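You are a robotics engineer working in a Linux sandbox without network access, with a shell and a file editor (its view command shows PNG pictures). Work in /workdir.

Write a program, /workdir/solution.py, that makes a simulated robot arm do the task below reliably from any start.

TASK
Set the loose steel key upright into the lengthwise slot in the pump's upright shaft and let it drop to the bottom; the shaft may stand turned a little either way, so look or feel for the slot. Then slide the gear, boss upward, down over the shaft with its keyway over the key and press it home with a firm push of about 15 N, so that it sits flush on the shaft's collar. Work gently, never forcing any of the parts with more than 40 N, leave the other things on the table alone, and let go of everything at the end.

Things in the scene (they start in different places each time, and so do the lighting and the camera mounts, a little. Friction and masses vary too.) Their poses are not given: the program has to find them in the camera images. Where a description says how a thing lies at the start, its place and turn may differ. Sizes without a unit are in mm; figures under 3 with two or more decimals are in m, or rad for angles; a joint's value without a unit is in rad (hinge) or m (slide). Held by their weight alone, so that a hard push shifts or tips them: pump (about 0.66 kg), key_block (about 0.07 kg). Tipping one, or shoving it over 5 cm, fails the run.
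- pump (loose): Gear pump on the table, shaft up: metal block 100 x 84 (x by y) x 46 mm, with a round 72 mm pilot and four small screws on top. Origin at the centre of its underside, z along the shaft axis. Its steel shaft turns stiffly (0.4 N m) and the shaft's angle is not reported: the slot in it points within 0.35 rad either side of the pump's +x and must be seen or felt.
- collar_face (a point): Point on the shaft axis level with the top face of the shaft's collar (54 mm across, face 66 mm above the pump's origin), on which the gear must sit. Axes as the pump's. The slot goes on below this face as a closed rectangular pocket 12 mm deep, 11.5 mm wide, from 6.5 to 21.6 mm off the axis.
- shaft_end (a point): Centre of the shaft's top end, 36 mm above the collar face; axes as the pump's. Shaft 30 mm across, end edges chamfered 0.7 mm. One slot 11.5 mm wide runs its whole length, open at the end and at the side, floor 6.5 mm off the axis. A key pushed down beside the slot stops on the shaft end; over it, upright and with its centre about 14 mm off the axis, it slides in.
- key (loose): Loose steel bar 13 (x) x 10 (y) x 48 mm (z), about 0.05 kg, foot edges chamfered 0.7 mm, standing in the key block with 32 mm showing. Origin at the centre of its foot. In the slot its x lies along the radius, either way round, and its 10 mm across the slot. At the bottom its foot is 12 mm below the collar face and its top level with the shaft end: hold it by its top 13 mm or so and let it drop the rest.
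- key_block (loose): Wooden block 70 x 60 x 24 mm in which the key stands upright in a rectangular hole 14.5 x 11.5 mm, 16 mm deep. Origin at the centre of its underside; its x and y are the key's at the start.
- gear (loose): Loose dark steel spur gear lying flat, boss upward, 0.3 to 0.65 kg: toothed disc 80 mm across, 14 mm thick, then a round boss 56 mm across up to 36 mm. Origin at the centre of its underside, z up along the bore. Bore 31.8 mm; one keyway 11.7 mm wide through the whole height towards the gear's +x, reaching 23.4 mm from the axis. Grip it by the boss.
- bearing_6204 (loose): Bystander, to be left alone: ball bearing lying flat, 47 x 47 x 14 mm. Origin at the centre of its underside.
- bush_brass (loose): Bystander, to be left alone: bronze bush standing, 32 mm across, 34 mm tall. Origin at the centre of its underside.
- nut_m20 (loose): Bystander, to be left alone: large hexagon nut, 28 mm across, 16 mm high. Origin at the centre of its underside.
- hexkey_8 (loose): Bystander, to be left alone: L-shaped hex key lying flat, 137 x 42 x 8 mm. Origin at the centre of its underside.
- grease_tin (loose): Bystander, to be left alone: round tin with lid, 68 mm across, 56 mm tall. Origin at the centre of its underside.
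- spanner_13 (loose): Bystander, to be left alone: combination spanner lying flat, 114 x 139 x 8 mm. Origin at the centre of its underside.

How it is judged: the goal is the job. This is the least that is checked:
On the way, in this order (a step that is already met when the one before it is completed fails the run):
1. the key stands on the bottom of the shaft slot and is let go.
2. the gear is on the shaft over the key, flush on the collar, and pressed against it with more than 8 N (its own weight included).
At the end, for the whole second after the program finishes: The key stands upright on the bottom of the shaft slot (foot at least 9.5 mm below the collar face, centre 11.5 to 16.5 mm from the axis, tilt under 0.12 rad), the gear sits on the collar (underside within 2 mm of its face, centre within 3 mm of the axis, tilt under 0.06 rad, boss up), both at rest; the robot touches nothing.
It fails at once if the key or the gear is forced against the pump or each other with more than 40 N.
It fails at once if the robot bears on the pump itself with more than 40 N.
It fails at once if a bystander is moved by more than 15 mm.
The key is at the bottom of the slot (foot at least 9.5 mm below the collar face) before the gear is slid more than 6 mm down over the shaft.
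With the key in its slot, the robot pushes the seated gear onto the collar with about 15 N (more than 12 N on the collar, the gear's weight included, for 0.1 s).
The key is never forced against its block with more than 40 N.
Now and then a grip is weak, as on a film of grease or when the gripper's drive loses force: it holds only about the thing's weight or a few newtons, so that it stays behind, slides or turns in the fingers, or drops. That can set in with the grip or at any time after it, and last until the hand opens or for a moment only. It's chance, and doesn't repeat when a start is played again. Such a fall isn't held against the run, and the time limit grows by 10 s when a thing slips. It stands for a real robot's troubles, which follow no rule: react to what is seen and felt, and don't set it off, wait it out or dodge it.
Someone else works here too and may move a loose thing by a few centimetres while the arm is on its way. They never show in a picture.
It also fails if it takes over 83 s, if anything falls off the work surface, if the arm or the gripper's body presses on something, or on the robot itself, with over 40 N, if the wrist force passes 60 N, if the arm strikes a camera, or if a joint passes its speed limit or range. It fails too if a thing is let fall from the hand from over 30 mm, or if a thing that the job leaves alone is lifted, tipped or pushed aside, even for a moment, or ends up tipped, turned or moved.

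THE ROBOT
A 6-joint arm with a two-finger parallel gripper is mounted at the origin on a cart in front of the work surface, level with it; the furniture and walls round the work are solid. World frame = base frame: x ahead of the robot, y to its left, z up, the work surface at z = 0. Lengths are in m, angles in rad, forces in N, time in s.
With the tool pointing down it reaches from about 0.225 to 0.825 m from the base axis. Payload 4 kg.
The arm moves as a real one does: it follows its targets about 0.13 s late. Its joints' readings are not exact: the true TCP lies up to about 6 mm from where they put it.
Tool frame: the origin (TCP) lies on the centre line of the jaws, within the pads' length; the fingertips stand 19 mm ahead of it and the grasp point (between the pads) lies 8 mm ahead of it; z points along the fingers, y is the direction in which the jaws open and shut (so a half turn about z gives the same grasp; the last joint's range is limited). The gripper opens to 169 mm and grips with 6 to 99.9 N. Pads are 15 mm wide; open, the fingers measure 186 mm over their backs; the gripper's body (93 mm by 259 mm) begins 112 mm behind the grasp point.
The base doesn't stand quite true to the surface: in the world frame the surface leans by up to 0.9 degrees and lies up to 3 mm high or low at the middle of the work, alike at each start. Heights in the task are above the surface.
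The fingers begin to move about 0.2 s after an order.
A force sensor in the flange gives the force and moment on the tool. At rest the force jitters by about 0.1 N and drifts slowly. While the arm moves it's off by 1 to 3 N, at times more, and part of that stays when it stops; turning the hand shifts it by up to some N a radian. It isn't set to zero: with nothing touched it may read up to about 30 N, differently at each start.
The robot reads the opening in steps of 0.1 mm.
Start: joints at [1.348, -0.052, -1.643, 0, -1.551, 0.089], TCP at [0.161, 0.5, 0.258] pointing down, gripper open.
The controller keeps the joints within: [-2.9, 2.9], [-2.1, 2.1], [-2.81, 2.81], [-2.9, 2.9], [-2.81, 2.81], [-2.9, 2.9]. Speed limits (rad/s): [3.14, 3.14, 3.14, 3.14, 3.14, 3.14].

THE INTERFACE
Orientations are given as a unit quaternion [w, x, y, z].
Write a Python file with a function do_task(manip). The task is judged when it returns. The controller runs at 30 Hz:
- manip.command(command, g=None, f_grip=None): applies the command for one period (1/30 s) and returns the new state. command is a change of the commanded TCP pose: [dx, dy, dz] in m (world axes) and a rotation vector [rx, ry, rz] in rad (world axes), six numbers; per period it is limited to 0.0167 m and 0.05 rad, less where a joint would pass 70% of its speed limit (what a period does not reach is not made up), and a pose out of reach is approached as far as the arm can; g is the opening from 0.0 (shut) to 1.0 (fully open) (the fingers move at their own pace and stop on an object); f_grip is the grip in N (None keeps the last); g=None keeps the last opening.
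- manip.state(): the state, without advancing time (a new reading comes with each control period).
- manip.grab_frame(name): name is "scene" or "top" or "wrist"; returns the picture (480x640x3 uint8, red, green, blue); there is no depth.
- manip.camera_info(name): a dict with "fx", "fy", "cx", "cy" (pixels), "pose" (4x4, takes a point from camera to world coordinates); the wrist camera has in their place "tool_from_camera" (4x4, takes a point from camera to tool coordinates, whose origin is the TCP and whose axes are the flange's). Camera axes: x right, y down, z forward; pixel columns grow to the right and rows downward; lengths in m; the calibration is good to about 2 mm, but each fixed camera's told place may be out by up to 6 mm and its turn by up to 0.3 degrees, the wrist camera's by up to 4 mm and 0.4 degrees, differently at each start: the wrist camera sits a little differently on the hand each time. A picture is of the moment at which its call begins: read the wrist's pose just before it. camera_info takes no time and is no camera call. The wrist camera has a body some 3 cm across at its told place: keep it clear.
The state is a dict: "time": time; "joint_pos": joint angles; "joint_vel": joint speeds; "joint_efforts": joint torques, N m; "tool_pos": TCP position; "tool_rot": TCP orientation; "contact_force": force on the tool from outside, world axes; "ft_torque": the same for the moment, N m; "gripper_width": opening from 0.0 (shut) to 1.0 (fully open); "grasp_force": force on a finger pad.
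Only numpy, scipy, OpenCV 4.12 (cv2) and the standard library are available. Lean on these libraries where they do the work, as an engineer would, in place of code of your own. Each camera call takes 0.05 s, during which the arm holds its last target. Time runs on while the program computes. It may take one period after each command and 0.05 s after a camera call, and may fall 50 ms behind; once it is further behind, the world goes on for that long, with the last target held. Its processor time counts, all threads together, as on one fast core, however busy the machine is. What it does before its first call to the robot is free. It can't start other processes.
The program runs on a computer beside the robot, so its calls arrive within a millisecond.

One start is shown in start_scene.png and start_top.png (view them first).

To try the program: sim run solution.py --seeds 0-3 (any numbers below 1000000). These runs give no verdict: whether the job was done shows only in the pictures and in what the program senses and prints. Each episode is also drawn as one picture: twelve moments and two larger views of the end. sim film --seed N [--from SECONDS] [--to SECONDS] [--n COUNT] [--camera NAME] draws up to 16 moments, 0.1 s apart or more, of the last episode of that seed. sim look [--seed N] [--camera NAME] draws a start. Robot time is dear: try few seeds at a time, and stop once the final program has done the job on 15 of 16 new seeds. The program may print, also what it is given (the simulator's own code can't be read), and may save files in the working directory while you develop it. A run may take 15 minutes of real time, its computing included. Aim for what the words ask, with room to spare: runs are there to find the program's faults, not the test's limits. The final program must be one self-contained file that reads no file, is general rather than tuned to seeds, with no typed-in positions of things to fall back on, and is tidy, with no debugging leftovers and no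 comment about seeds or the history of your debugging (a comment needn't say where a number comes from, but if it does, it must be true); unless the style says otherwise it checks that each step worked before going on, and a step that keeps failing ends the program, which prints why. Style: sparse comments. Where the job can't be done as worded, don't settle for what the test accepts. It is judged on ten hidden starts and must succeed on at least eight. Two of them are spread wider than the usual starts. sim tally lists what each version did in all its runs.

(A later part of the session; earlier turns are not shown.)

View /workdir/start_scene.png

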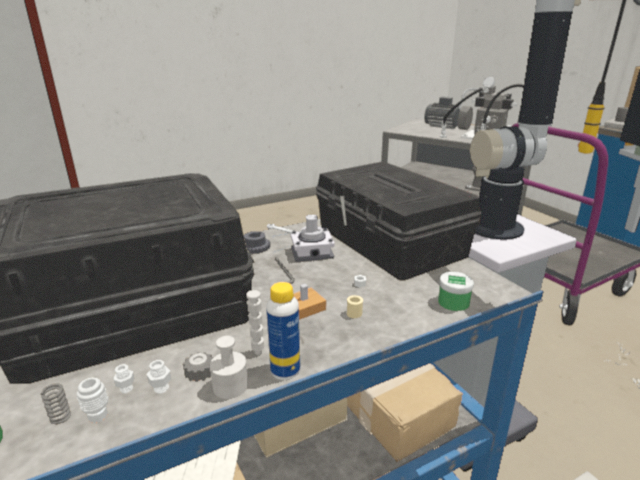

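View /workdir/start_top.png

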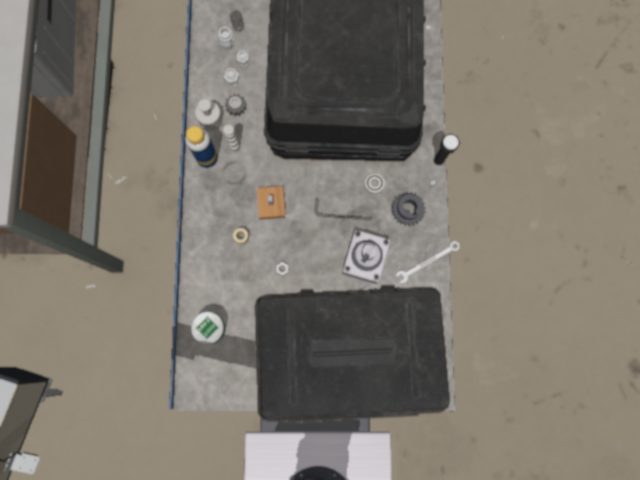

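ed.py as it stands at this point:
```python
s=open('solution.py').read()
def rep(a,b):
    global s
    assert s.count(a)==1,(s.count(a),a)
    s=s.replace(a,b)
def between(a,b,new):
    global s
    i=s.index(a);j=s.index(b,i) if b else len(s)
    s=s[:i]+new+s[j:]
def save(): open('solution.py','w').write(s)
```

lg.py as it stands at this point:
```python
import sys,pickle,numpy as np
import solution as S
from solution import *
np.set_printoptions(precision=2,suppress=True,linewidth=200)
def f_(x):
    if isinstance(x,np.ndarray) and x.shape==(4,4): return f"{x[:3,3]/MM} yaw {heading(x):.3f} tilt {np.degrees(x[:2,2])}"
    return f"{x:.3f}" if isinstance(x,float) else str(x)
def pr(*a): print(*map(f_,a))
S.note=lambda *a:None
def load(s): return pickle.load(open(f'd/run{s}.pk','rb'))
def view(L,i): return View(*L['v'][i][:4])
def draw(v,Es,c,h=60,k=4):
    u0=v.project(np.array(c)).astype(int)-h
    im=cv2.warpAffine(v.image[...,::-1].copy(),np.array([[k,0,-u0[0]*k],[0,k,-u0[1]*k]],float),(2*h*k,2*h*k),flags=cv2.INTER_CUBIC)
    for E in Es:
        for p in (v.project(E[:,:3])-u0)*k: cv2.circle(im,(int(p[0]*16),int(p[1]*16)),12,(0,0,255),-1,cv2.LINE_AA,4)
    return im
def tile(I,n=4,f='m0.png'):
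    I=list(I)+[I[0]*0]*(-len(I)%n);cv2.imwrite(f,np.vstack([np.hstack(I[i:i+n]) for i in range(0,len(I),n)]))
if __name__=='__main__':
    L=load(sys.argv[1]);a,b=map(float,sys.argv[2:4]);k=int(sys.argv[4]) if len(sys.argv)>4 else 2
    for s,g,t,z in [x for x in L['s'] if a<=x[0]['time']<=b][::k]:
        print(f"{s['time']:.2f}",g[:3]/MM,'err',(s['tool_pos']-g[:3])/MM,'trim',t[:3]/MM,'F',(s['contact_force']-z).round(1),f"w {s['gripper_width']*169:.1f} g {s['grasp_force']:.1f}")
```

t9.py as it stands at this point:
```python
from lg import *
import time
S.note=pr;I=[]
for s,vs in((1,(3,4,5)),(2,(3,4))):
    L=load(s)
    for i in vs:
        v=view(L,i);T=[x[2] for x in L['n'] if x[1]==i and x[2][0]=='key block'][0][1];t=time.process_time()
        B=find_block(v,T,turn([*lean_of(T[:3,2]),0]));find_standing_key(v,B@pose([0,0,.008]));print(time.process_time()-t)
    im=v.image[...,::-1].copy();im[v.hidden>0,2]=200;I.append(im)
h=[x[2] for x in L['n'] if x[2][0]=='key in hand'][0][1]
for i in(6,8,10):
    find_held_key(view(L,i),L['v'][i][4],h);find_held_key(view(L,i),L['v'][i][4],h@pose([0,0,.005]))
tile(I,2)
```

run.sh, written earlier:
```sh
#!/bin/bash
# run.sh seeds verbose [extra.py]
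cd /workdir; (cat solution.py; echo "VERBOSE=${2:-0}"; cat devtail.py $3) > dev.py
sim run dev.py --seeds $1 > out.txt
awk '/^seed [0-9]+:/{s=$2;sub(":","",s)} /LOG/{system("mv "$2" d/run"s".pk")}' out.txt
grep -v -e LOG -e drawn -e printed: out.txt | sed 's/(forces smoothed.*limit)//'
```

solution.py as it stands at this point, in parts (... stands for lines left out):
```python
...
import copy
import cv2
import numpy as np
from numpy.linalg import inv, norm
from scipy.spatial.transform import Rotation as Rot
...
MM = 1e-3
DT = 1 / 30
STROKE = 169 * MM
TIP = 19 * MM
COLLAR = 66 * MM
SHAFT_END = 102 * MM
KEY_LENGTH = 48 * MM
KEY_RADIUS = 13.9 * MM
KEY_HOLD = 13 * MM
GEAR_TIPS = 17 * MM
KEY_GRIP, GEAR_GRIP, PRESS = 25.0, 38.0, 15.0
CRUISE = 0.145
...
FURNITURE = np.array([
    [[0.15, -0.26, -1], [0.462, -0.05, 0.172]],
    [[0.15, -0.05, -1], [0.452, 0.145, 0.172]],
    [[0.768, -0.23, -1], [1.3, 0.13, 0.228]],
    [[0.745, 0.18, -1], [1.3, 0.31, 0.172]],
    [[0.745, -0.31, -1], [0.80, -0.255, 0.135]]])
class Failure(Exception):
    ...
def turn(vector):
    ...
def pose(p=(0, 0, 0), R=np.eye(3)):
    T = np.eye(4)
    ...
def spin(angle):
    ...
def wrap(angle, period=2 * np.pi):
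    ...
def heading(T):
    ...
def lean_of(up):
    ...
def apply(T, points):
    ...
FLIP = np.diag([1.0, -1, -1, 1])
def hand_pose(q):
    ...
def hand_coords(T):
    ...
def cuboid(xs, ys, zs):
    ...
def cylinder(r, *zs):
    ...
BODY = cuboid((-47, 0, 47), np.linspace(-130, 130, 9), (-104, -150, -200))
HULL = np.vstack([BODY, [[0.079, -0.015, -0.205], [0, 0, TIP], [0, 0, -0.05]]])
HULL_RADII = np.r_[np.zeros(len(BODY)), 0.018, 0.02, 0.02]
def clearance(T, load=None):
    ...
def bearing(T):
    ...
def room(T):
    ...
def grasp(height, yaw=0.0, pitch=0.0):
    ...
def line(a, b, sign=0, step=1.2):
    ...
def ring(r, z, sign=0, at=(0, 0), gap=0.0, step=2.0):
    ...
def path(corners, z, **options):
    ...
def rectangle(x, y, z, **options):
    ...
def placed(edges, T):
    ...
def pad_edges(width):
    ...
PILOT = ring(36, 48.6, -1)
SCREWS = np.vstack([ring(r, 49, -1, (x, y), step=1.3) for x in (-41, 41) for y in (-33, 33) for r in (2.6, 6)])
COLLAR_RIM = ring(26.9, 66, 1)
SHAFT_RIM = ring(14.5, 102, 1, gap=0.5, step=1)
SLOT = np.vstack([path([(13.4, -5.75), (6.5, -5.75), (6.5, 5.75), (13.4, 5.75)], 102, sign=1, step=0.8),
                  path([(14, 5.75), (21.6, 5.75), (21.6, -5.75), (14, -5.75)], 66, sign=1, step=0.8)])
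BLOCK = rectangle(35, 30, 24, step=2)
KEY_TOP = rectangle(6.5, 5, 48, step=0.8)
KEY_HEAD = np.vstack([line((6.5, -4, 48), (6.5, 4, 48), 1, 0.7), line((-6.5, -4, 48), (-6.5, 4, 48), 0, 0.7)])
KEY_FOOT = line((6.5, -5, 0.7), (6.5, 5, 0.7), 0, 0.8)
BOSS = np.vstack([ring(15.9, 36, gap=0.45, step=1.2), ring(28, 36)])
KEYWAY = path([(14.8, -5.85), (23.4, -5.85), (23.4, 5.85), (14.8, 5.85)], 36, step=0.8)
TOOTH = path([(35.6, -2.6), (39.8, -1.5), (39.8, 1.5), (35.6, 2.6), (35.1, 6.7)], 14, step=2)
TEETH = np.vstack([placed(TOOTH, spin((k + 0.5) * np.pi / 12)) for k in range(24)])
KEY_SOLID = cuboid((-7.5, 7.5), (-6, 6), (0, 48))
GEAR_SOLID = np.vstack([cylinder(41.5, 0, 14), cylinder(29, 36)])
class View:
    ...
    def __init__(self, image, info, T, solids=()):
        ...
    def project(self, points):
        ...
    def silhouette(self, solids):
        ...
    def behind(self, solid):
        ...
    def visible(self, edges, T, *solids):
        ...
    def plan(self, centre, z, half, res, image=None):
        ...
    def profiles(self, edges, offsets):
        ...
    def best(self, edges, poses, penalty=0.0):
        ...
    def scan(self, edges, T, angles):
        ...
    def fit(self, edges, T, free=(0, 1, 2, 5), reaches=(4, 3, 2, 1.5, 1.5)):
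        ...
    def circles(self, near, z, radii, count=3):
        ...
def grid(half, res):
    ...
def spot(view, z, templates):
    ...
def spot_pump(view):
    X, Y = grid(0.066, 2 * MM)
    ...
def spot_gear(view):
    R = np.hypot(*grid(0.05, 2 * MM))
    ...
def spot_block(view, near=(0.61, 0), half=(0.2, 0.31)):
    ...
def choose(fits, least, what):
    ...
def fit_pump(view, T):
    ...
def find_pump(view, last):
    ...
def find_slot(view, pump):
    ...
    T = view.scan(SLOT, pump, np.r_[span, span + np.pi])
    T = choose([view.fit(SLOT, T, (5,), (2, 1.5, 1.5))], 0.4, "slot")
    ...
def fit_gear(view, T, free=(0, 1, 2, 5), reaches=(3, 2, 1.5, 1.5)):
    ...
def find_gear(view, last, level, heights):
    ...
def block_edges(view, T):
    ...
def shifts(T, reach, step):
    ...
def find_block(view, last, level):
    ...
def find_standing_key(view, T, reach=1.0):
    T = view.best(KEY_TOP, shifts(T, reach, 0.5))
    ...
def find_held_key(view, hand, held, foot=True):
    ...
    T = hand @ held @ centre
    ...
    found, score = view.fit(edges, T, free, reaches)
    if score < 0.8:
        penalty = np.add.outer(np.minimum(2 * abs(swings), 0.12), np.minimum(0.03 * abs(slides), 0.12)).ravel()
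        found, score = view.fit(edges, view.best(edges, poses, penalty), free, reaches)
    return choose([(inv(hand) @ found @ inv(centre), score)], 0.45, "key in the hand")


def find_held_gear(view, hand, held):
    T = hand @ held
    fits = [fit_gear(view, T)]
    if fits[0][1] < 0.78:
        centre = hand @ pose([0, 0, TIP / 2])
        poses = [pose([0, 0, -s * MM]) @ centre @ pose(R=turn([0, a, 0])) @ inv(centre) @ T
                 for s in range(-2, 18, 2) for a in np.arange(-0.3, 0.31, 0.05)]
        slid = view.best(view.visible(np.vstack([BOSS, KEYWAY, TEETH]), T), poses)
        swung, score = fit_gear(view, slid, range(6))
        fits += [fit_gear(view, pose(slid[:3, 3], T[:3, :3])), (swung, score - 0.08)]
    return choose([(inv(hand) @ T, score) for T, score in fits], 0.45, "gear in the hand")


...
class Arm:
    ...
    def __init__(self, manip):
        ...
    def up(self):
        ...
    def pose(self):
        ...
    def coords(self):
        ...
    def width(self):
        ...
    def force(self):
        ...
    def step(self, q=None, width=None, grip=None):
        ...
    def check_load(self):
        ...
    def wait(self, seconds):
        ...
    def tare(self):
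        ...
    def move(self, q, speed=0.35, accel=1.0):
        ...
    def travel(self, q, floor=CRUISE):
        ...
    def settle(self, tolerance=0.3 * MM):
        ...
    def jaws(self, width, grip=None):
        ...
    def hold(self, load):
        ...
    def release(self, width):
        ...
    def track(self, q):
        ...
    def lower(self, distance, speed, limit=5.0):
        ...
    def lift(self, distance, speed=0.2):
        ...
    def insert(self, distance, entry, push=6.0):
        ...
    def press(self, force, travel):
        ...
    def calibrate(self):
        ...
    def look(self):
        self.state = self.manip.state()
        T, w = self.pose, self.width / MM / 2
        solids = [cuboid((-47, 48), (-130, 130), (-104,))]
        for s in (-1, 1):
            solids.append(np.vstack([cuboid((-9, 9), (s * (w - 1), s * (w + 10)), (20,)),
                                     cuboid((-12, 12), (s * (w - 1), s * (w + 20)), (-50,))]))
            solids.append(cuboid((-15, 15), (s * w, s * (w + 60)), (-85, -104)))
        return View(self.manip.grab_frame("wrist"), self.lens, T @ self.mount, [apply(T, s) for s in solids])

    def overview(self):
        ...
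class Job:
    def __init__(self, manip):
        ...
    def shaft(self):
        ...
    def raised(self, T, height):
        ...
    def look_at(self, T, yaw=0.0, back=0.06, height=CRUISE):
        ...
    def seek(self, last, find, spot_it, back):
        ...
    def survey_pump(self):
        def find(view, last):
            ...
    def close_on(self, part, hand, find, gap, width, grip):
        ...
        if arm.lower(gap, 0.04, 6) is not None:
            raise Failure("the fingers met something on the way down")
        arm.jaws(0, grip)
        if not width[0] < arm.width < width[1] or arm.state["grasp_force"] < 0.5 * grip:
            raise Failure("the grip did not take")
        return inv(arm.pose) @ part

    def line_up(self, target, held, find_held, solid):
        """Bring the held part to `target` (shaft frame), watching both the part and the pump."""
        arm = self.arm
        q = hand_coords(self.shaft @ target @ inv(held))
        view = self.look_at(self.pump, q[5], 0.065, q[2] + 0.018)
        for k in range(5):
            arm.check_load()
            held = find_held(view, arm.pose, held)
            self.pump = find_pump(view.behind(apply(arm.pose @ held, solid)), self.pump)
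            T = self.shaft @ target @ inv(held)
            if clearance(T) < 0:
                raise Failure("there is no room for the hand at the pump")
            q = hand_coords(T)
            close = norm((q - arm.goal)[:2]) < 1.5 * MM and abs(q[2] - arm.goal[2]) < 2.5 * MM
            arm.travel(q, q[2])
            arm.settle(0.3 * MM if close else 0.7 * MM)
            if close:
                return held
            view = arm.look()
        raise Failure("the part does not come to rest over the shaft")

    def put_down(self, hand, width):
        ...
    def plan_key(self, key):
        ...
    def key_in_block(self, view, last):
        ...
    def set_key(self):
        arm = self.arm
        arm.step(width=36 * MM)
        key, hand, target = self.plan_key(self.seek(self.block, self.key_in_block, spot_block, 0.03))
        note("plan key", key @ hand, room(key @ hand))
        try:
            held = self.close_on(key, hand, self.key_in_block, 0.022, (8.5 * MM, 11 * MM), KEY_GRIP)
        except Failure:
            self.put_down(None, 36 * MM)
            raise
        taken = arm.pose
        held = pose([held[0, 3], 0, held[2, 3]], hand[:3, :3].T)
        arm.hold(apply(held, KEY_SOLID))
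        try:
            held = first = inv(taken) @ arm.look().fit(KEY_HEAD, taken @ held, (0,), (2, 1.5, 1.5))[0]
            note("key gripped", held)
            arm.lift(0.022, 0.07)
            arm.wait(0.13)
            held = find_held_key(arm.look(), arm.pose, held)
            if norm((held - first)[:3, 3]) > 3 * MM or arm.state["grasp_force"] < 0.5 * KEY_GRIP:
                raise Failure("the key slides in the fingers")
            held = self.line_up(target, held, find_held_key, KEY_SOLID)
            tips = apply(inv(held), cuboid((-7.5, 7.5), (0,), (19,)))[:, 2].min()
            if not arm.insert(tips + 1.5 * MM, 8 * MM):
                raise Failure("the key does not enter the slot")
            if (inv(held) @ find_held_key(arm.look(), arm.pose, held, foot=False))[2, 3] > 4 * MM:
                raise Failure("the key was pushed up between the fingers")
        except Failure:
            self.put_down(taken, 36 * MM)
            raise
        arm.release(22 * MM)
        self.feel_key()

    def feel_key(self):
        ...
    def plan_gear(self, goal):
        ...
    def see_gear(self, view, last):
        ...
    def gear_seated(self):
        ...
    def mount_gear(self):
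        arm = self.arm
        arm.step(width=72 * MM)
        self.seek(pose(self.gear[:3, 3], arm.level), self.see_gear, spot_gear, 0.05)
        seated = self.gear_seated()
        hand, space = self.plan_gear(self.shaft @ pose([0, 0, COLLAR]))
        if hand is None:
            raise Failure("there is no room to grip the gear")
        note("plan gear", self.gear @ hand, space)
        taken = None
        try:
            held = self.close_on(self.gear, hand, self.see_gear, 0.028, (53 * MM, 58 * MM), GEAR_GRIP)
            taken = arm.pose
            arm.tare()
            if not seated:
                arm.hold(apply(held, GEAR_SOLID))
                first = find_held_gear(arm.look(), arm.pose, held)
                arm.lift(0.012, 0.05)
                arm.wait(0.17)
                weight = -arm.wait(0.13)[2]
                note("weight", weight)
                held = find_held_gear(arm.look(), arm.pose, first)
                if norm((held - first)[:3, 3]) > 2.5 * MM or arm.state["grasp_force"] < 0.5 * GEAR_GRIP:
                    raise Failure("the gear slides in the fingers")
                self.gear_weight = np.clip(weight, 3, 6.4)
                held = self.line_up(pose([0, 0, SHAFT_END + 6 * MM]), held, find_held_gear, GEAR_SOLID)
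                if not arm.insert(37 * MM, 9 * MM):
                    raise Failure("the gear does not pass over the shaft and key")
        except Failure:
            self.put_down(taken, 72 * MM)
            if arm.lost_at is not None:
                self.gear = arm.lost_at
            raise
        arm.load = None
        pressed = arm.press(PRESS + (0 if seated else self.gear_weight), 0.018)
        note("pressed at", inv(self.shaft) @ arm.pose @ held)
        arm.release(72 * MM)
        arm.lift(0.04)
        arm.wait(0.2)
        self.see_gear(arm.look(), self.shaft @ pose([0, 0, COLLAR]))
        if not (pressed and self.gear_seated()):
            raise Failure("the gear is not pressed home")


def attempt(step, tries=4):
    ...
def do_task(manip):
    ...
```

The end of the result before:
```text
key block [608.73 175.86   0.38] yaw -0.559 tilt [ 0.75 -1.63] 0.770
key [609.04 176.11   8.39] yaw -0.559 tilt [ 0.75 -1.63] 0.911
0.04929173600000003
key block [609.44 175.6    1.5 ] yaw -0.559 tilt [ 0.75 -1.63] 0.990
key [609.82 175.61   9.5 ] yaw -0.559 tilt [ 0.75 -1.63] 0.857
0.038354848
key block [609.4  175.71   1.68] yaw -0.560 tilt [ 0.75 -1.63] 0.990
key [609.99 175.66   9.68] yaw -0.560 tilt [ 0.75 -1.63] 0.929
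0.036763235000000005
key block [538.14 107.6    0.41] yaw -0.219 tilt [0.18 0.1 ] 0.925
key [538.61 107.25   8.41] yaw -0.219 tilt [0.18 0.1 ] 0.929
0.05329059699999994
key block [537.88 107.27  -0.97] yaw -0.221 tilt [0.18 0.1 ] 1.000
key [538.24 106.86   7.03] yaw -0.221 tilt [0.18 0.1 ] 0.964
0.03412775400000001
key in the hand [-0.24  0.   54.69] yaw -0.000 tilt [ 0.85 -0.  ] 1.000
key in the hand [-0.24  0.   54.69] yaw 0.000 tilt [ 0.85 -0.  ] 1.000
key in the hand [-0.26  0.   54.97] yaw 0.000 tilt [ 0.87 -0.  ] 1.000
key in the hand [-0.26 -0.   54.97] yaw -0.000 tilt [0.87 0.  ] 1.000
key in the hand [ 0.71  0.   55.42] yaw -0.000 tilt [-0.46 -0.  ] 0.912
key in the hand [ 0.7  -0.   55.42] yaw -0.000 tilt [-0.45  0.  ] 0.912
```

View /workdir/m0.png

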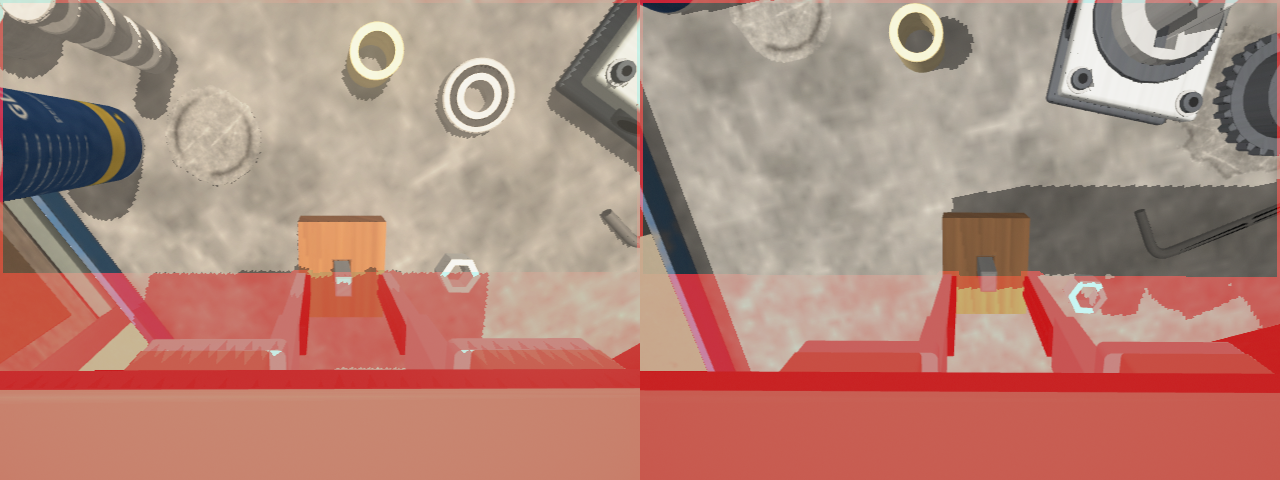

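```bash
cd /workdir; cat > e2.py <<'E'
from ed import *
rep("cuboid((-47, 48), (-130, 130), (-104,))","cuboid((-47, 46), (-130, 130), (-149,))")
rep("def line_up(self, target, held, find_held, solid):","def line_up(self, target, held, solid, find_held, check_held):")
rep("held = find_held(view, arm.pose, held)","held = (check_held if k else find_held)(view, arm.pose, held)")
rep("held, find_held_key, KEY_SOLID)","held, KEY_SOLID, find_held_key, check_held_key)")
rep("held, find_held_gear, GEAR_SOLID)","held, GEAR_SOLID, find_held_gear, find_held_gear)")
rep("find_held_key(arm.look(), arm.pose, held, foot=False)","check_held_key(arm.look(), arm.pose, held)")
rep("def find_held_gear(",'''def check_held_key(view, hand, held):
    """Over the slot the key's foot cannot be made out: only a slide shows."""
    found = find_held_key(view, hand, held, foot=False)
    return found if norm((found - held)[:3, 3]) > 1 * MM else held


def find_held_gear(''')
save()
E
python3 e2.py; time ./run.sh 3-6 1
```

```text
seed 3: ran (39.87 s, 0.12 s of it while the program computed)
  peaks : {'wrist_N': 16.52, 'joint_speed': 0.43}; upsets: ['pump was moved 25 mm at 2.2 s']
      0.0 v0 pair of finger pads [ 0.54  0.3  -2.98] yaw -0.001 tilt [0. 0.] 0.9127
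      4.1 v2 pump [612.65 100.65  -0.19] yaw 0.082 tilt [0. 0.] 0.8852
      4.1 v2 slot [611.9  101.56  -0.22] yaw 2.958 tilt [ 0.87 -1.03] 0.8710
      4.1 v2 slot [611.9  101.7   -0.48] yaw 2.954 tilt [ 0.87 -1.18] 0.9194
      5.6 v3 key block [670.23 -96.65  -0.3 ] yaw -0.172 tilt [ 0.87 -1.18] 0.7375
      5.6 v3 key [669.98 -96.67   7.71] yaw -0.172 tilt [ 0.87 -1.18] 0.7500
      5.6 v3 plan key [670.8  -97.78  61.69] yaw -0.172 tilt [-0.87  1.18] 0.0219
      7.1 v4 key block [669.66 -97.24  -1.9 ] yaw -0.176 tilt [ 0.87 -1.18] 0.9920
      7.1 v4 key [669.83 -97.34   6.1 ] yaw -0.176 tilt [ 0.87 -1.18] 0.8214
      8.6 v5 key gripped [ 0.35  0.   54.  ] yaw 0.000 tilt [-0. -0.]
      9.4 v6 key in the hand [ 0.46  0.   54.07] yaw -0.000 tilt [-0.15 -0.  ] 1.0000
     11.8 v7 key in the hand [ 0.37  0.   54.12] yaw -0.000 tilt [-0.02 -0.  ] 0.9706
     11.8 v7 pump [611.67 101.93  -0.62] yaw 0.083 tilt [ 0.87 -1.18] 0.9580
     12.9 v8 key in the hand [ 0.37  0.   54.06] yaw -0.000 tilt [-0.02 -0.  ] 0.9091
     12.9 v8 pump [611.82 102.02  -0.22] yaw 0.082 tilt [ 0.87 -1.18] 0.8974
     15.6 v8 insert 0.0360 0.0366 0.0000 [0.41 0.43 0.89]
     15.6 v9 key in the hand [ 0.37 -0.   53.94] yaw -0.000 tilt [-0.02  0.  ] 0.9545
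     18.0 v9 feel 0.0012
     19.5 v10 gear [614.19  96.01  12.49] yaw 2.976 tilt [ 0.87 -1.18] 0.3520
     23.3 v12 gear [543.39 182.15   2.52] yaw -1.801 tilt [ 0.87 -1.18] 0.7422
     23.3 v12 seat [ 82.24 -65.94   0.07] yaw 1.529 tilt [0. 0.]
     23.3 v12 plan gear [543.94 181.41  38.51] yaw 0.637 tilt [-0.87  1.18] 0.0209
     25.2 v13 gear [543.61 181.32   1.82] yaw -1.806 tilt [ 0.87 -1.18] 0.7919
     27.0 v14 gear in the hand [-0.38 -0.22 36.25] yaw 2.437 tilt [0.07 0.09] 0.8447
     27.8 v14 weight 7.1769
     27.8 v15 gear in the hand [-0.4  -0.25 36.36] yaw 2.437 tilt [0.07 0.09] 0.8821
     31.0 v16 gear in the hand [-0.41 -0.25 36.44] yaw 2.440 tilt [0.07 0.09] 0.8397
     31.0 v16 pump [612.01 101.71  -0.87] yaw 0.082 tilt [ 0.87 -1.18] 0.9117
     32.0 v17 gear in the hand [-0.41 -0.23 36.48] yaw 2.440 tilt [0.07 0.09] 0.8365
     32.0 v17 pump [612.42 102.15   0.52] yaw 0.084 tilt [ 0.87 -1.18] 0.8593
     35.5 v17 insert 0.0366 0.0370 0.0000 [ 0.29 -0.3   0.21]
     37.0 v17 press 0.0096 [-5.11 -1.28 21.23]
     37.2 v17 pressed at [-0.43 -0.04 65.66] yaw 0.004 tilt [ 0.07 -0.03]
     38.4 v18 gear [613.76 101.26  66.01] yaw 2.964 tilt [ 0.87 -1.18] 0.6919
     38.4 v18 seat [-0.26 -0.51 65.55] yaw 0.009 tilt [-0.  0.]
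    Done: the key is in its slot and the gear is pressed home.
seed 4: ran (37.48 s)
  peaks : {'wrist_N': 16.15, 'joint_speed': 0.48}
      0.0 v0 pair of finger pads [1.28 0.37 1.67] yaw -0.005 tilt [0. 0.] 0.9206
      4.3 v2 pump [645.09  46.4   -1.74] yaw -0.419 tilt [0. 0.] 0.9216
      4.3 v2 slot [644.57  47.09  -1.5 ] yaw 2.802 tilt [ 0.59 -0.77] 0.8387
      4.3 v2 slot [644.75  47.14  -1.82] yaw 2.799 tilt [ 0.41 -0.84] 0.8226
      5.9 v3 key block [ 609.42 -181.05   -3.61] yaw -0.086 tilt [ 0.41 -0.84] 0.9923
      5.9 v3 key [ 609.83 -181.23    4.39] yaw -0.086 tilt [ 0.41 -0.84] 0.9286
      5.9 v3 plan key [ 610.21 -182.02   58.38] yaw -0.086 tilt [-0.41  0.84] 0.0659
      7.4 v4 key block [ 609.54 -181.68   -2.76] yaw -0.085 tilt [ 0.41 -0.84] 0.9758
      7.4 v4 key [ 610.03 -182.01    5.23] yaw -0.085 tilt [ 0.41 -0.84] 1.0000
      8.9 v5 key gripped [ 0.34  0.   53.94] yaw 0.000 tilt [ 0. -0.]
      9.7 v6 key in the hand [-0.04  0.   53.51] yaw 0.000 tilt [0.52 0.  ] 0.9412
     12.2 v7 key in the hand [-0.02  0.   53.47] yaw 0.000 tilt [0.49 0.  ] 0.7059
     12.2 v7 pump [644.62  47.67  -1.58] yaw -0.418 tilt [ 0.41 -0.84] 0.9664
     13.1 v8 key in the hand [-0.03  0.   54.34] yaw 0.000 tilt [0.49 0.  ] 1.0000
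     13.1 v8 pump [644.83  47.75  -0.72] yaw -0.418 tilt [ 0.41 -0.84] 0.9524
     16.1 v8 insert 0.0352 0.0359 0.0000 [-0.55 -0.62  0.06]
     16.1 v9 key in the hand [-0.02  0.   54.31] yaw 0.000 tilt [0.49 0.  ] 1.0000
     18.4 v9 feel 0.0012
     20.1 v10 gear [612.63 171.46   2.41] yaw 0.025 tilt [ 0.41 -0.84] 0.6875
     20.1 v10 seat [  71.83 -105.79    1.08] yaw -2.775 tilt [-0.  0.]
     20.1 v10 plan gear [612.88 170.93  38.4 ] yaw -0.056 tilt [-0.41  0.84] 0.0240
     21.8 v11 gear [613.02 170.82   1.12] yaw 0.024 tilt [ 0.41 -0.84] 0.8281
     23.5 v12 gear in the hand [ 0.04 -0.1  35.91] yaw -0.083 tilt [0.05 0.01] 0.8697
     24.3 v12 weight 4.8420
     24.3 v13 gear in the hand [ 0.05 -0.1  35.91] yaw -0.083 tilt [0.05 0.01] 0.8851
     29.2 v14 gear in the hand [ 0.12 -0.14 35.88] yaw -0.082 tilt [0.05 0.01] 0.8674
     29.2 v14 pump [646.16  47.26  -0.04] yaw -0.418 tilt [ 0.41 -0.84] 0.9752
     30.2 v15 gear in the hand [ 0.1  -0.14 36.04] yaw -0.082 tilt [0.05 0.01] 0.9015
     30.2 v15 pump [645.81  46.9    0.57] yaw -0.418 tilt [ 0.41 -0.84] 0.9358
     33.1 v15 insert 0.0363 0.0370 0.0000 [ 0.09 -0.25 -0.03]
     34.7 v15 press 0.0101 [-5.11 -0.64 19.71]
     34.9 v15 pressed at [-0.62 -0.27 64.75] yaw 0.000 tilt [0.18 0.22]
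     36.1 v16 gear [646.94  46.35  65.05] yaw 2.800 tilt [ 0.41 -0.84] 0.7232
     36.1 v16 seat [-0.49 -0.58 64.54] yaw -0.000 tilt [ 0. -0.]
    Done: the key is in its slot and the gear is pressed home.
seed 5: ran (36.45 s)
  peaks : {'wrist_N': 16.71, 'joint_speed': 0.5}
      0.0 v0 pair of finger pads [3.4  1.37 0.26] yaw 0.004 tilt [0. 0.] 0.8492
      3.8 v2 pump [563.45   2.89  -1.94] yaw -0.211 tilt [0. 0.] 0.9580
      3.8 v2 slot [562.78   3.93  -1.51] yaw 2.630 tilt [ 0.77 -1.18] 0.9677
      3.8 v2 slot [563.07   3.68  -1.74] yaw 2.634 tilt [ 0.44 -0.89] 0.9677
      5.2 v3 key block [ 616.53 -126.05   -3.19] yaw -0.129 tilt [ 0.44 -0.89] 0.9769
      5.2 v3 key [ 616.82 -126.19    4.81] yaw -0.129 tilt [ 0.44 -0.89] 0.7857
      5.2 v3 plan key [ 617.23 -127.03   58.8 ] yaw -0.129 tilt [-0.44  0.89] 0.0594
      6.7 v4 key block [ 616.61 -126.59   -2.21] yaw -0.126 tilt [ 0.44 -0.89] 1.0000
      6.7 v4 key [ 616.8  -126.69    5.79] yaw -0.126 tilt [ 0.44 -0.89] 1.0000
      8.2 v5 key gripped [ 0.29  0.   53.93] yaw 0.000 tilt [-0. -0.]
      9.0 v6 key in the hand [ 0.13  0.   53.85] yaw 0.000 tilt [ 0.23 -0.  ] 0.9706
     11.2 v7 key in the hand [ 0.19 -0.   53.79] yaw -0.000 tilt [0.14 0.  ] 0.9412
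     11.2 v7 pump [562.91   3.32  -1.52] yaw -0.212 tilt [ 0.44 -0.89] 0.9552
     12.1 v8 key in the hand [ 0.19 -0.   53.86] yaw -0.000 tilt [0.14 0.  ] 0.9545
     12.1 v8 pump [563.08   3.36  -0.89] yaw -0.211 tilt [ 0.44 -0.89] 0.9533
     15.1 v8 insert 0.0358 0.0363 0.0000 [ 0.52  0.51 -0.36]
     15.1 v9 key in the hand [ 0.19 -0.   53.85] yaw -0.000 tilt [0.14 0.  ] 1.0000
     17.5 v9 feel 0.0007
     19.4 v10 gear [623.3  207.33   1.73] yaw -0.034 tilt [ 0.44 -0.89] 0.7578
     19.4 v10 seat [  46.84 -207.47   -0.08] yaw -2.666 tilt [ 0. -0.]
     19.4 v10 plan gear [623.58 206.77  37.72] yaw 0.005 tilt [-0.44  0.89] 0.0274
     20.9 v11 gear [623.73 206.85   1.56] yaw -0.032 tilt [ 0.44 -0.89] 0.8395
     22.7 v12 gear in the hand [ 0.11 -0.16 35.76] yaw 0.036 tilt [-0.01  0.04] 0.8801
     23.5 v12 weight 6.1670
     23.5 v13 gear in the hand [ 0.08 -0.17 35.85] yaw 0.037 tilt [-0.01  0.04] 0.8872
     28.2 v14 gear in the hand [ 0.04 -0.15 36.07] yaw 0.038 tilt [-0.01  0.04] 0.8764
     28.2 v14 pump [564.     3.19  -0.36] yaw -0.213 tilt [ 0.44 -0.89] 0.9443
     29.2 v15 gear in the hand [ 0.11 -0.18 35.92] yaw 0.036 tilt [-0.01  0.04] 0.8764
     29.2 v15 pump [563.79   2.91  -0.13] yaw -0.211 tilt [ 0.44 -0.89] 0.9238
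     32.1 v15 insert 0.0367 0.0370 0.0000 [ 0.31 -0.22  0.  ]
     33.7 v15 press 0.0099 [-4.18  0.35 21.38]
     33.9 v15 pressed at [-0.6  -0.34 65.04] yaw -0.003 tilt [0.14 0.23]
     35.1 v16 gear [564.94   2.34  64.51] yaw 2.629 tilt [ 0.44 -0.89] 0.7642
     35.1 v16 seat [-0.36 -0.7  64.63] yaw -0.004 tilt [-0.  0.]
    Done: the key is in its slot and the gear is pressed home.
seed 6: ran (34.05 s)
  peaks : {'wrist_N': 15.32, 'joint_speed': 0.41}
      0.0 v0 pair of finger pads [ 0.25  1.51 -4.2 ] yaw -0.001 tilt [0. 0.] 0.8730
      4.0 v2 pump [593.74  76.89  -0.89] yaw -0.124 tilt [0. 0.] 0.9524
      4.0 v2 slot [593.2   77.79  -0.75] yaw -2.925 tilt [ 0.63 -1.01] 1.0000
      4.0 v2 slot [593.27  77.78  -1.03] yaw -2.924 tilt [ 0.56 -1.  ] 1.0000
      5.3 v3 key block [507.05 210.62   1.5 ] yaw -0.322 tilt [ 0.56 -1.  ] 1.0000
      5.3 v3 key [507.63 210.57   9.49] yaw -0.322 tilt [ 0.56 -1.  ] 0.9821
      5.3 v3 plan key [511.4  208.52  64.8 ] yaw -0.317 tilt [-16.6    6.31] 0.0074
      6.7 v4 key block [507.36 211.21   2.55] yaw -0.323 tilt [ 0.56 -1.  ] 1.0000
      6.7 v4 key [508.17 210.92  10.54] yaw -0.323 tilt [ 0.56 -1.  ] 0.9821
      8.2 v5 key gripped [13.4  -0.   53.62] yaw 0.000 tilt [-16.93  -0.  ]
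      9.0 v6 key in the hand [13.01 -0.   53.57] yaw -0.000 tilt [-16.46  -0.  ] 0.9118
     11.0 v7 key in the hand [12.79 -0.   53.86] yaw -0.000 tilt [-16.07  -0.  ] 0.9706
     11.0 v7 pump [593.17  78.21  -0.73] yaw -0.123 tilt [ 0.56 -1.  ] 0.9832
     11.9 v8 key in the hand [12.72 -0.   53.64] yaw -0.000 tilt [-16.07  -0.  ] 0.9091
     11.9 v8 pump [593.29  78.11   1.41] yaw -0.123 tilt [ 0.56 -1.  ] 0.8567
     14.7 v8 insert 0.0360 0.0364 0.0000 [ 1.   -0.16  0.09]
     14.7 v9 key in the hand [12.73 -0.   53.66] yaw -0.000 tilt [-16.07  -0.  ] 0.8182
     17.5 v9 feel -0.0007
     19.4 v10 gear [ 550.26 -118.32   -0.21] yaw 2.637 tilt [ 0.56 -1.  ] 0.7370
     19.4 v10 seat [ 84.55 182.45   1.41] yaw -0.723 tilt [-0.  0.]
     19.4 v10 plan gear [ 550.61 -118.95   35.78] yaw -0.024 tilt [-0.56  1.  ] 0.0394
     21.1 v11 gear [ 549.92 -119.4    -1.97] yaw 2.640 tilt [ 0.56 -1.  ] 0.8526
     22.8 v12 gear in the hand [ 0.08 -0.18 35.59] yaw -2.664 tilt [-0.01  0.02] 0.8659
     23.6 v12 weight 6.3335
     23.6 v13 gear in the hand [ 0.09 -0.18 35.62] yaw -2.663 tilt [-0.01  0.02] 0.8812
     25.8 v14 gear in the hand [ 0.1  -0.17 35.62] yaw -2.663 tilt [-0.01  0.02] 0.9042
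     25.8 v14 pump [593.37  77.87  -0.31] yaw -0.123 tilt [ 0.56 -1.  ] 0.9711
     26.8 v15 gear in the hand [ 0.09 -0.18 35.7 ] yaw -2.664 tilt [-0.01  0.02] 0.9119
     26.8 v15 pump [593.28  77.52   0.02] yaw -0.124 tilt [ 0.56 -1.  ] 0.9160
     29.8 v15 insert 0.0363 0.0370 0.0000 [-0.1  -0.44 -0.01]
     31.3 v15 press 0.0093 [-3.85 -0.24 20.98]
     31.5 v15 pressed at [-0.64 -0.11 65.81] yaw -0.001 tilt [ 0.14 -0.04]
     32.7 v16 gear [594.06  77.04  65.59] yaw -2.928 tilt [ 0.56 -1.  ] 0.7450
     32.7 v16 seat [-0.29 -0.62 65.59] yaw -0.004 tilt [ 0. -0.]
    Done: the key is in its slot and the gear is pressed home.
4 run

real	2m16.923s
user	0m0.077s
sys	0m0.037s
```

```bash
cd /workdir; cat > ends.py <<'E'
import re,cv2,numpy as np
from lg import tile
I=[]
for s,f in re.findall(r'seed (\d+) drawn, picture: (\S+)',open('out.txt').read()):
    im=cv2.resize(cv2.imread(f)[800:1020,210:430],(440,440),interpolation=cv2.INTER_CUBIC);im=cv2.convertScaleAbs(im,alpha=1.4);cv2.putText(im,s,(5,25),0,1,(0,0,255),2);I.append(im)
tile(I,4,'m1.png')
E
python3 ends.py; mkdir -p lk; time (for s in $(seq 100 139); do f=$(sim look --seed $s --camera top | cut -d' ' -f2); mv $f lk/$s.png; done)
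cat > t10.py <<'E'
from lg import *
import glob
L=load(3);V=[view(L,1)]+[View(cv2.imread(f)[...,::-1].copy(),*L['v'][1][1:3]) for f in sorted(glob.glob('lk/*.png'))][:39];I=[];P=[]
for v in V:
    im=v.image[...,::-1].copy();p=[]
    for f,c in((spot_pump,(255,0,0)),(spot_gear,(0,0,255)),(spot_block,(0,255,0))):
        try:T=f(v);cv2.circle(im,v.project(T[:3,3]+[0,0,.03]).astype(int),24,c,1);p+=list(T[:2,3])
        except Failure as e:print(e)
    P.append(p+[heading(T)]);I.append(im[130:320,200:440])
tile(I,8);P=np.array(P);print(P.min(0),P.max(0))
E
python3 t10.py
```

View /workdir/m1.png

View /workdir/m0.png

```text
[ 0.51 -0.11  0.47 -0.24  0.47 -0.25 -0.98] [0.68 0.09 0.68 0.25 0.7  0.27 1.02]

real	3m32.269s
user	0m2.037s
sys	0m0.526s
```

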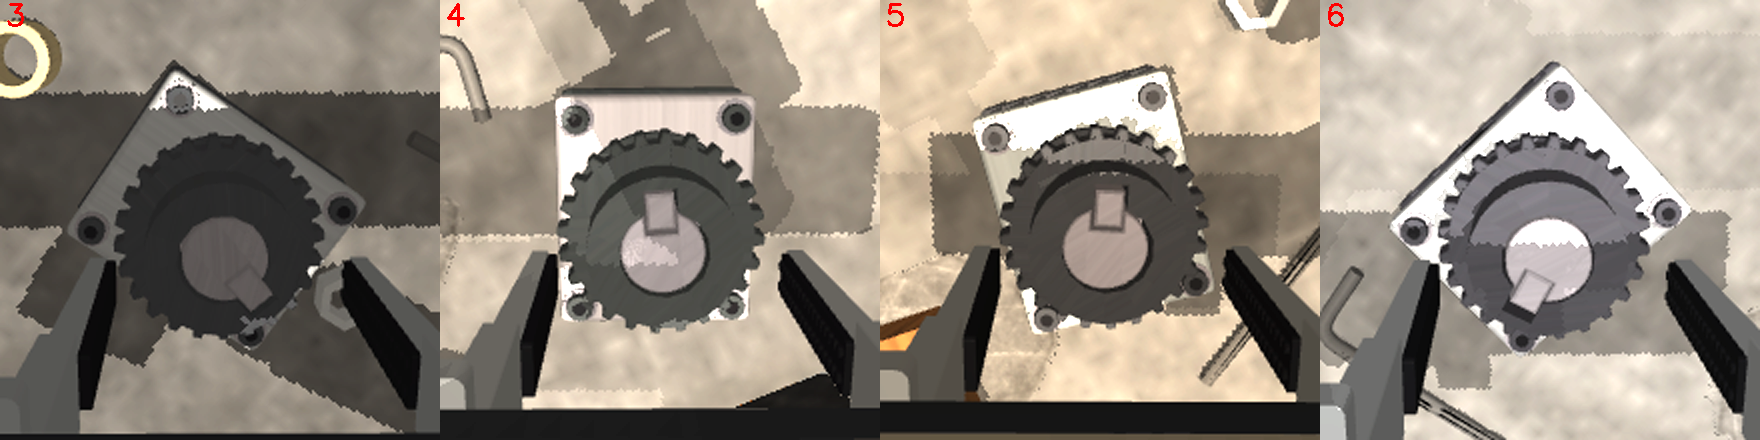

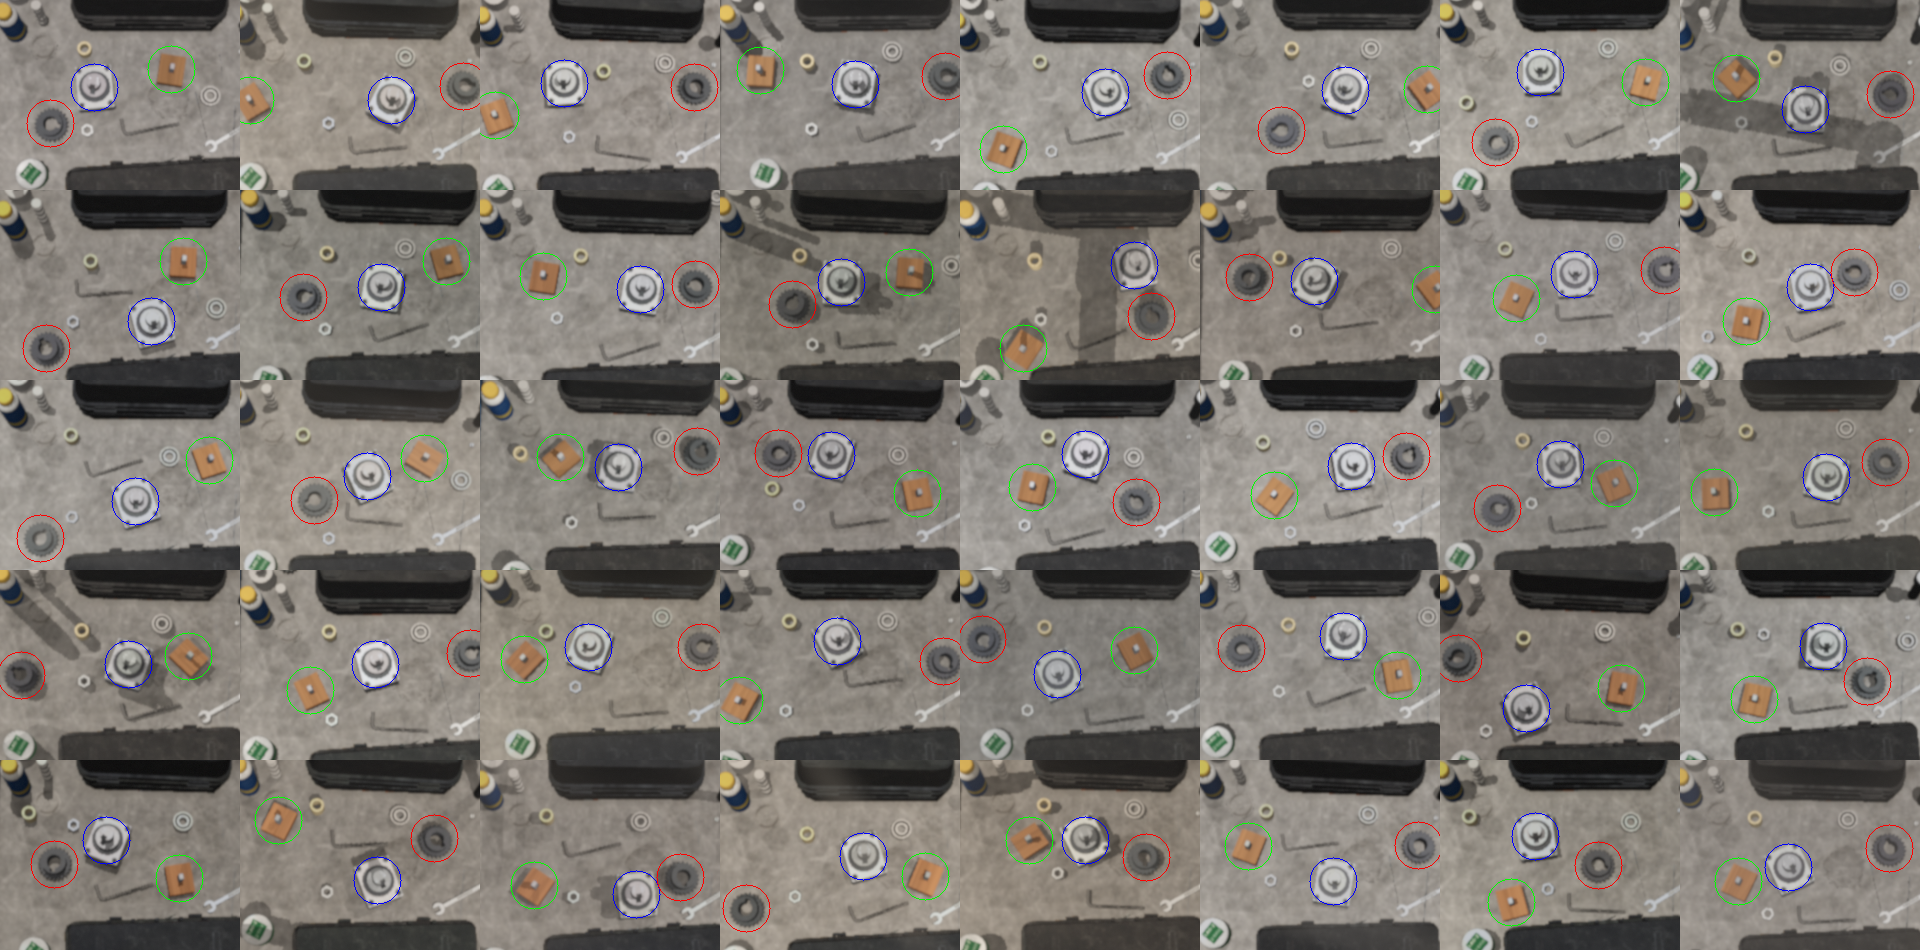

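```bash
cd /workdir; cat > t9.py <<'E'
from lg import *
import glob
L=load(3);v=view(L,10);g=spot_gear(view(L,1));pr(g)
cs=list(v.circles(g[:2,3],.036,[.0159,.028],5));print(np.array(cs)/MM)
I=[draw(v,[ring(15.9,36,at=c/MM) for c in cs],[.543,.182,.03],100,3)]
for f in sorted(glob.glob('d/e*.pk')):
    V,_=pickle.load(open(f,'rb'));x=V[11];v=View(*x[1:4]);T=pose(x[4]['tool_pos'],Rot.from_quat(np.roll(x[4]['tool_rot'],-1)).as_matrix())
    I.append(draw(v,[placed(np.vstack([rectangle(46.5,129.5,-104,step=5),rectangle(7,42,19,step=5),ring(15,-205,at=(79,-15))]),T)],apply(T,[0,0,-.11]),75,4))
tile(I,3)
E
python3 t9.py
```

View /workdir/m0.png

```text
[548. 172.   0.] yaw 0.000 tilt [0. 0.]
[[616.8  92. ]
 [604.8 100.8]
 [612.8  91.2]
 [607.2  88.8]
 [543.2 181.6]]
```

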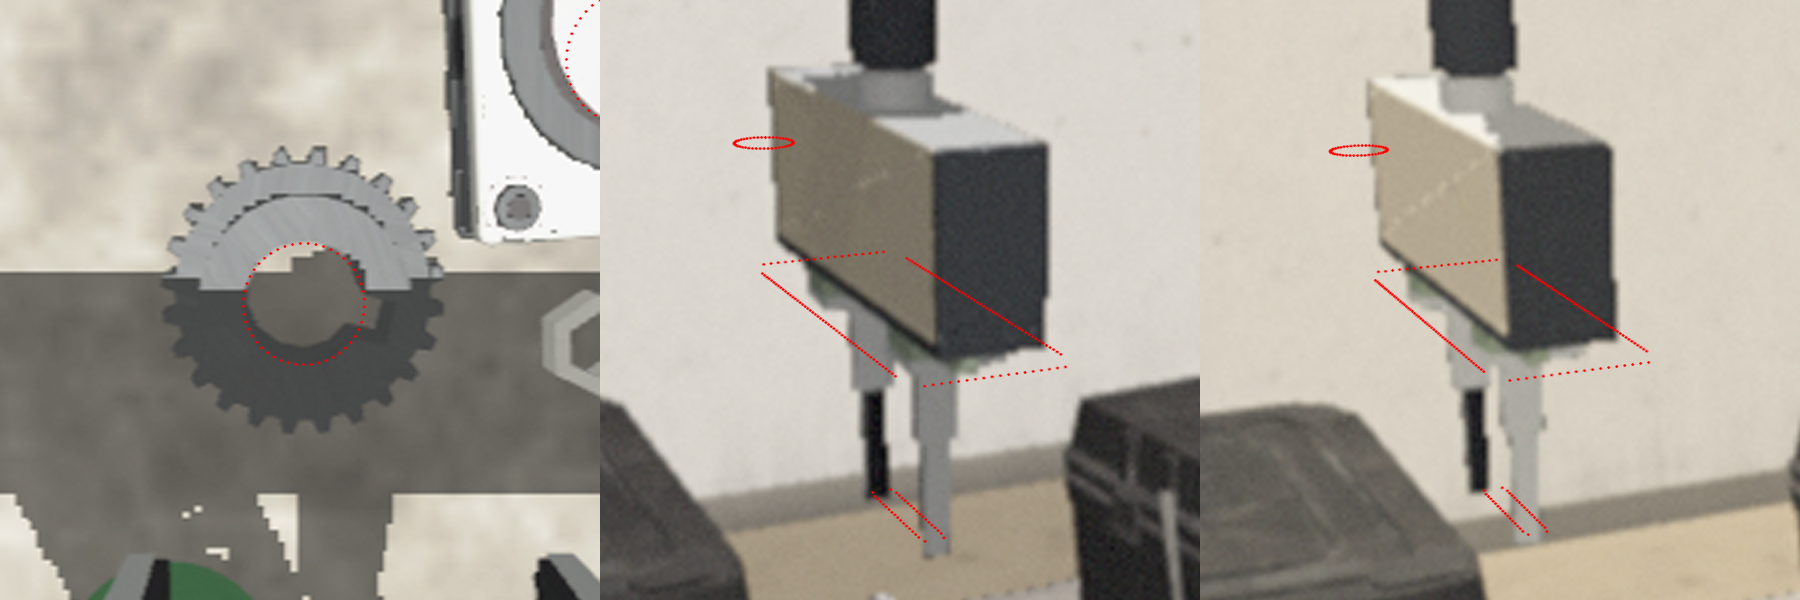

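```bash
cd /workdir; cat > x1.py <<'E'
def _do(m):
    a=Arm(m);a.step(width=.03)
    for x,y,yaw,z0,z1 in((.52,-.06,1.57,.08,.035),(.51,-.06,.4,.08,.035),(.675,-.07,1.57,.14,.06),(.72,-.07,2.6,.14,.06)):
        q=np.array([x,y,z0,0,0,yaw]);a.travel(q,.17);a.settle()
        d=a.lower(z0-z1,.015,4);print(x,yaw,d,a.coords[:3]/MM,clearance(a.pose)/MM,a.force);a.lift(.03)
E
./run.sh 4 0 x1.py
cat > mc.py <<'E'
from lg import *
import types,time
r=np.random.default_rng(0);j=Job.__new__(Job);j.arm=types.SimpleNamespace(up=np.array([0,0,1.,0,0,0]),goal=np.zeros(6));K=[];G=[]
t=time.time()
for i in range(400):
    j.pump=pose([r.uniform(.51,.69),r.uniform(-.12,.12),0])@spin(np.pi+r.uniform(-.6,.6));j.slot=r.uniform(-.35,.35)
    j.gear=pose([r.uniform(.5,.71),r.choice([-1,1])*r.uniform(.1,.25),0])@spin(r.uniform(-3.14,3.14))
    key=pose([r.uniform(.5,.71),r.choice([-1,1])*r.uniform(.1,.25),.008])@spin(r.uniform(-1.1,1.1))
    p,h,t_=j.plan_key(key);K.append(min(room(p@h),room(j.raised(j.shaft@t_@h,-.04))));G.append(j.plan_gear(j.shaft@pose([0,0,COLLAR]))[1])
print(np.percentile(K,[0,1,3,10,20])/MM,np.percentile(G,[0,1,3,5,10,20])/MM,(time.time()-t)/400)
E
python3 mc.py
```

```text
seed 4: ran (26.57 s)
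  peaks : {'wrist_N': 8.14, 'joint_speed': 0.43}
    0.52 1.57 0.025364342570142154 [519.92 -60.21  54.59] -13.345511444661033 [-0.25  0.01  8.26]
    0.51 0.4 0.03698074610235276 [512.24 -60.03  42.65] -25.766512422602528 [ 5.5  -0.27  3.59]
    0.675 1.57 0.030153868526807237 [676.15 -70.06 109.69] -13.811568607341478 [-1.15 -0.13  4.55]
    0.72 2.6 0.01807510674417727 [720.35 -70.11 121.81] -2.0949208099439454 [-1.75  0.47  5.62]
1 run
[-47.49 -42.41 -20.24  -2.68   4.61] [ 0.    0.    0.    0.    4.98 14.87] 0.0368727445602417
```

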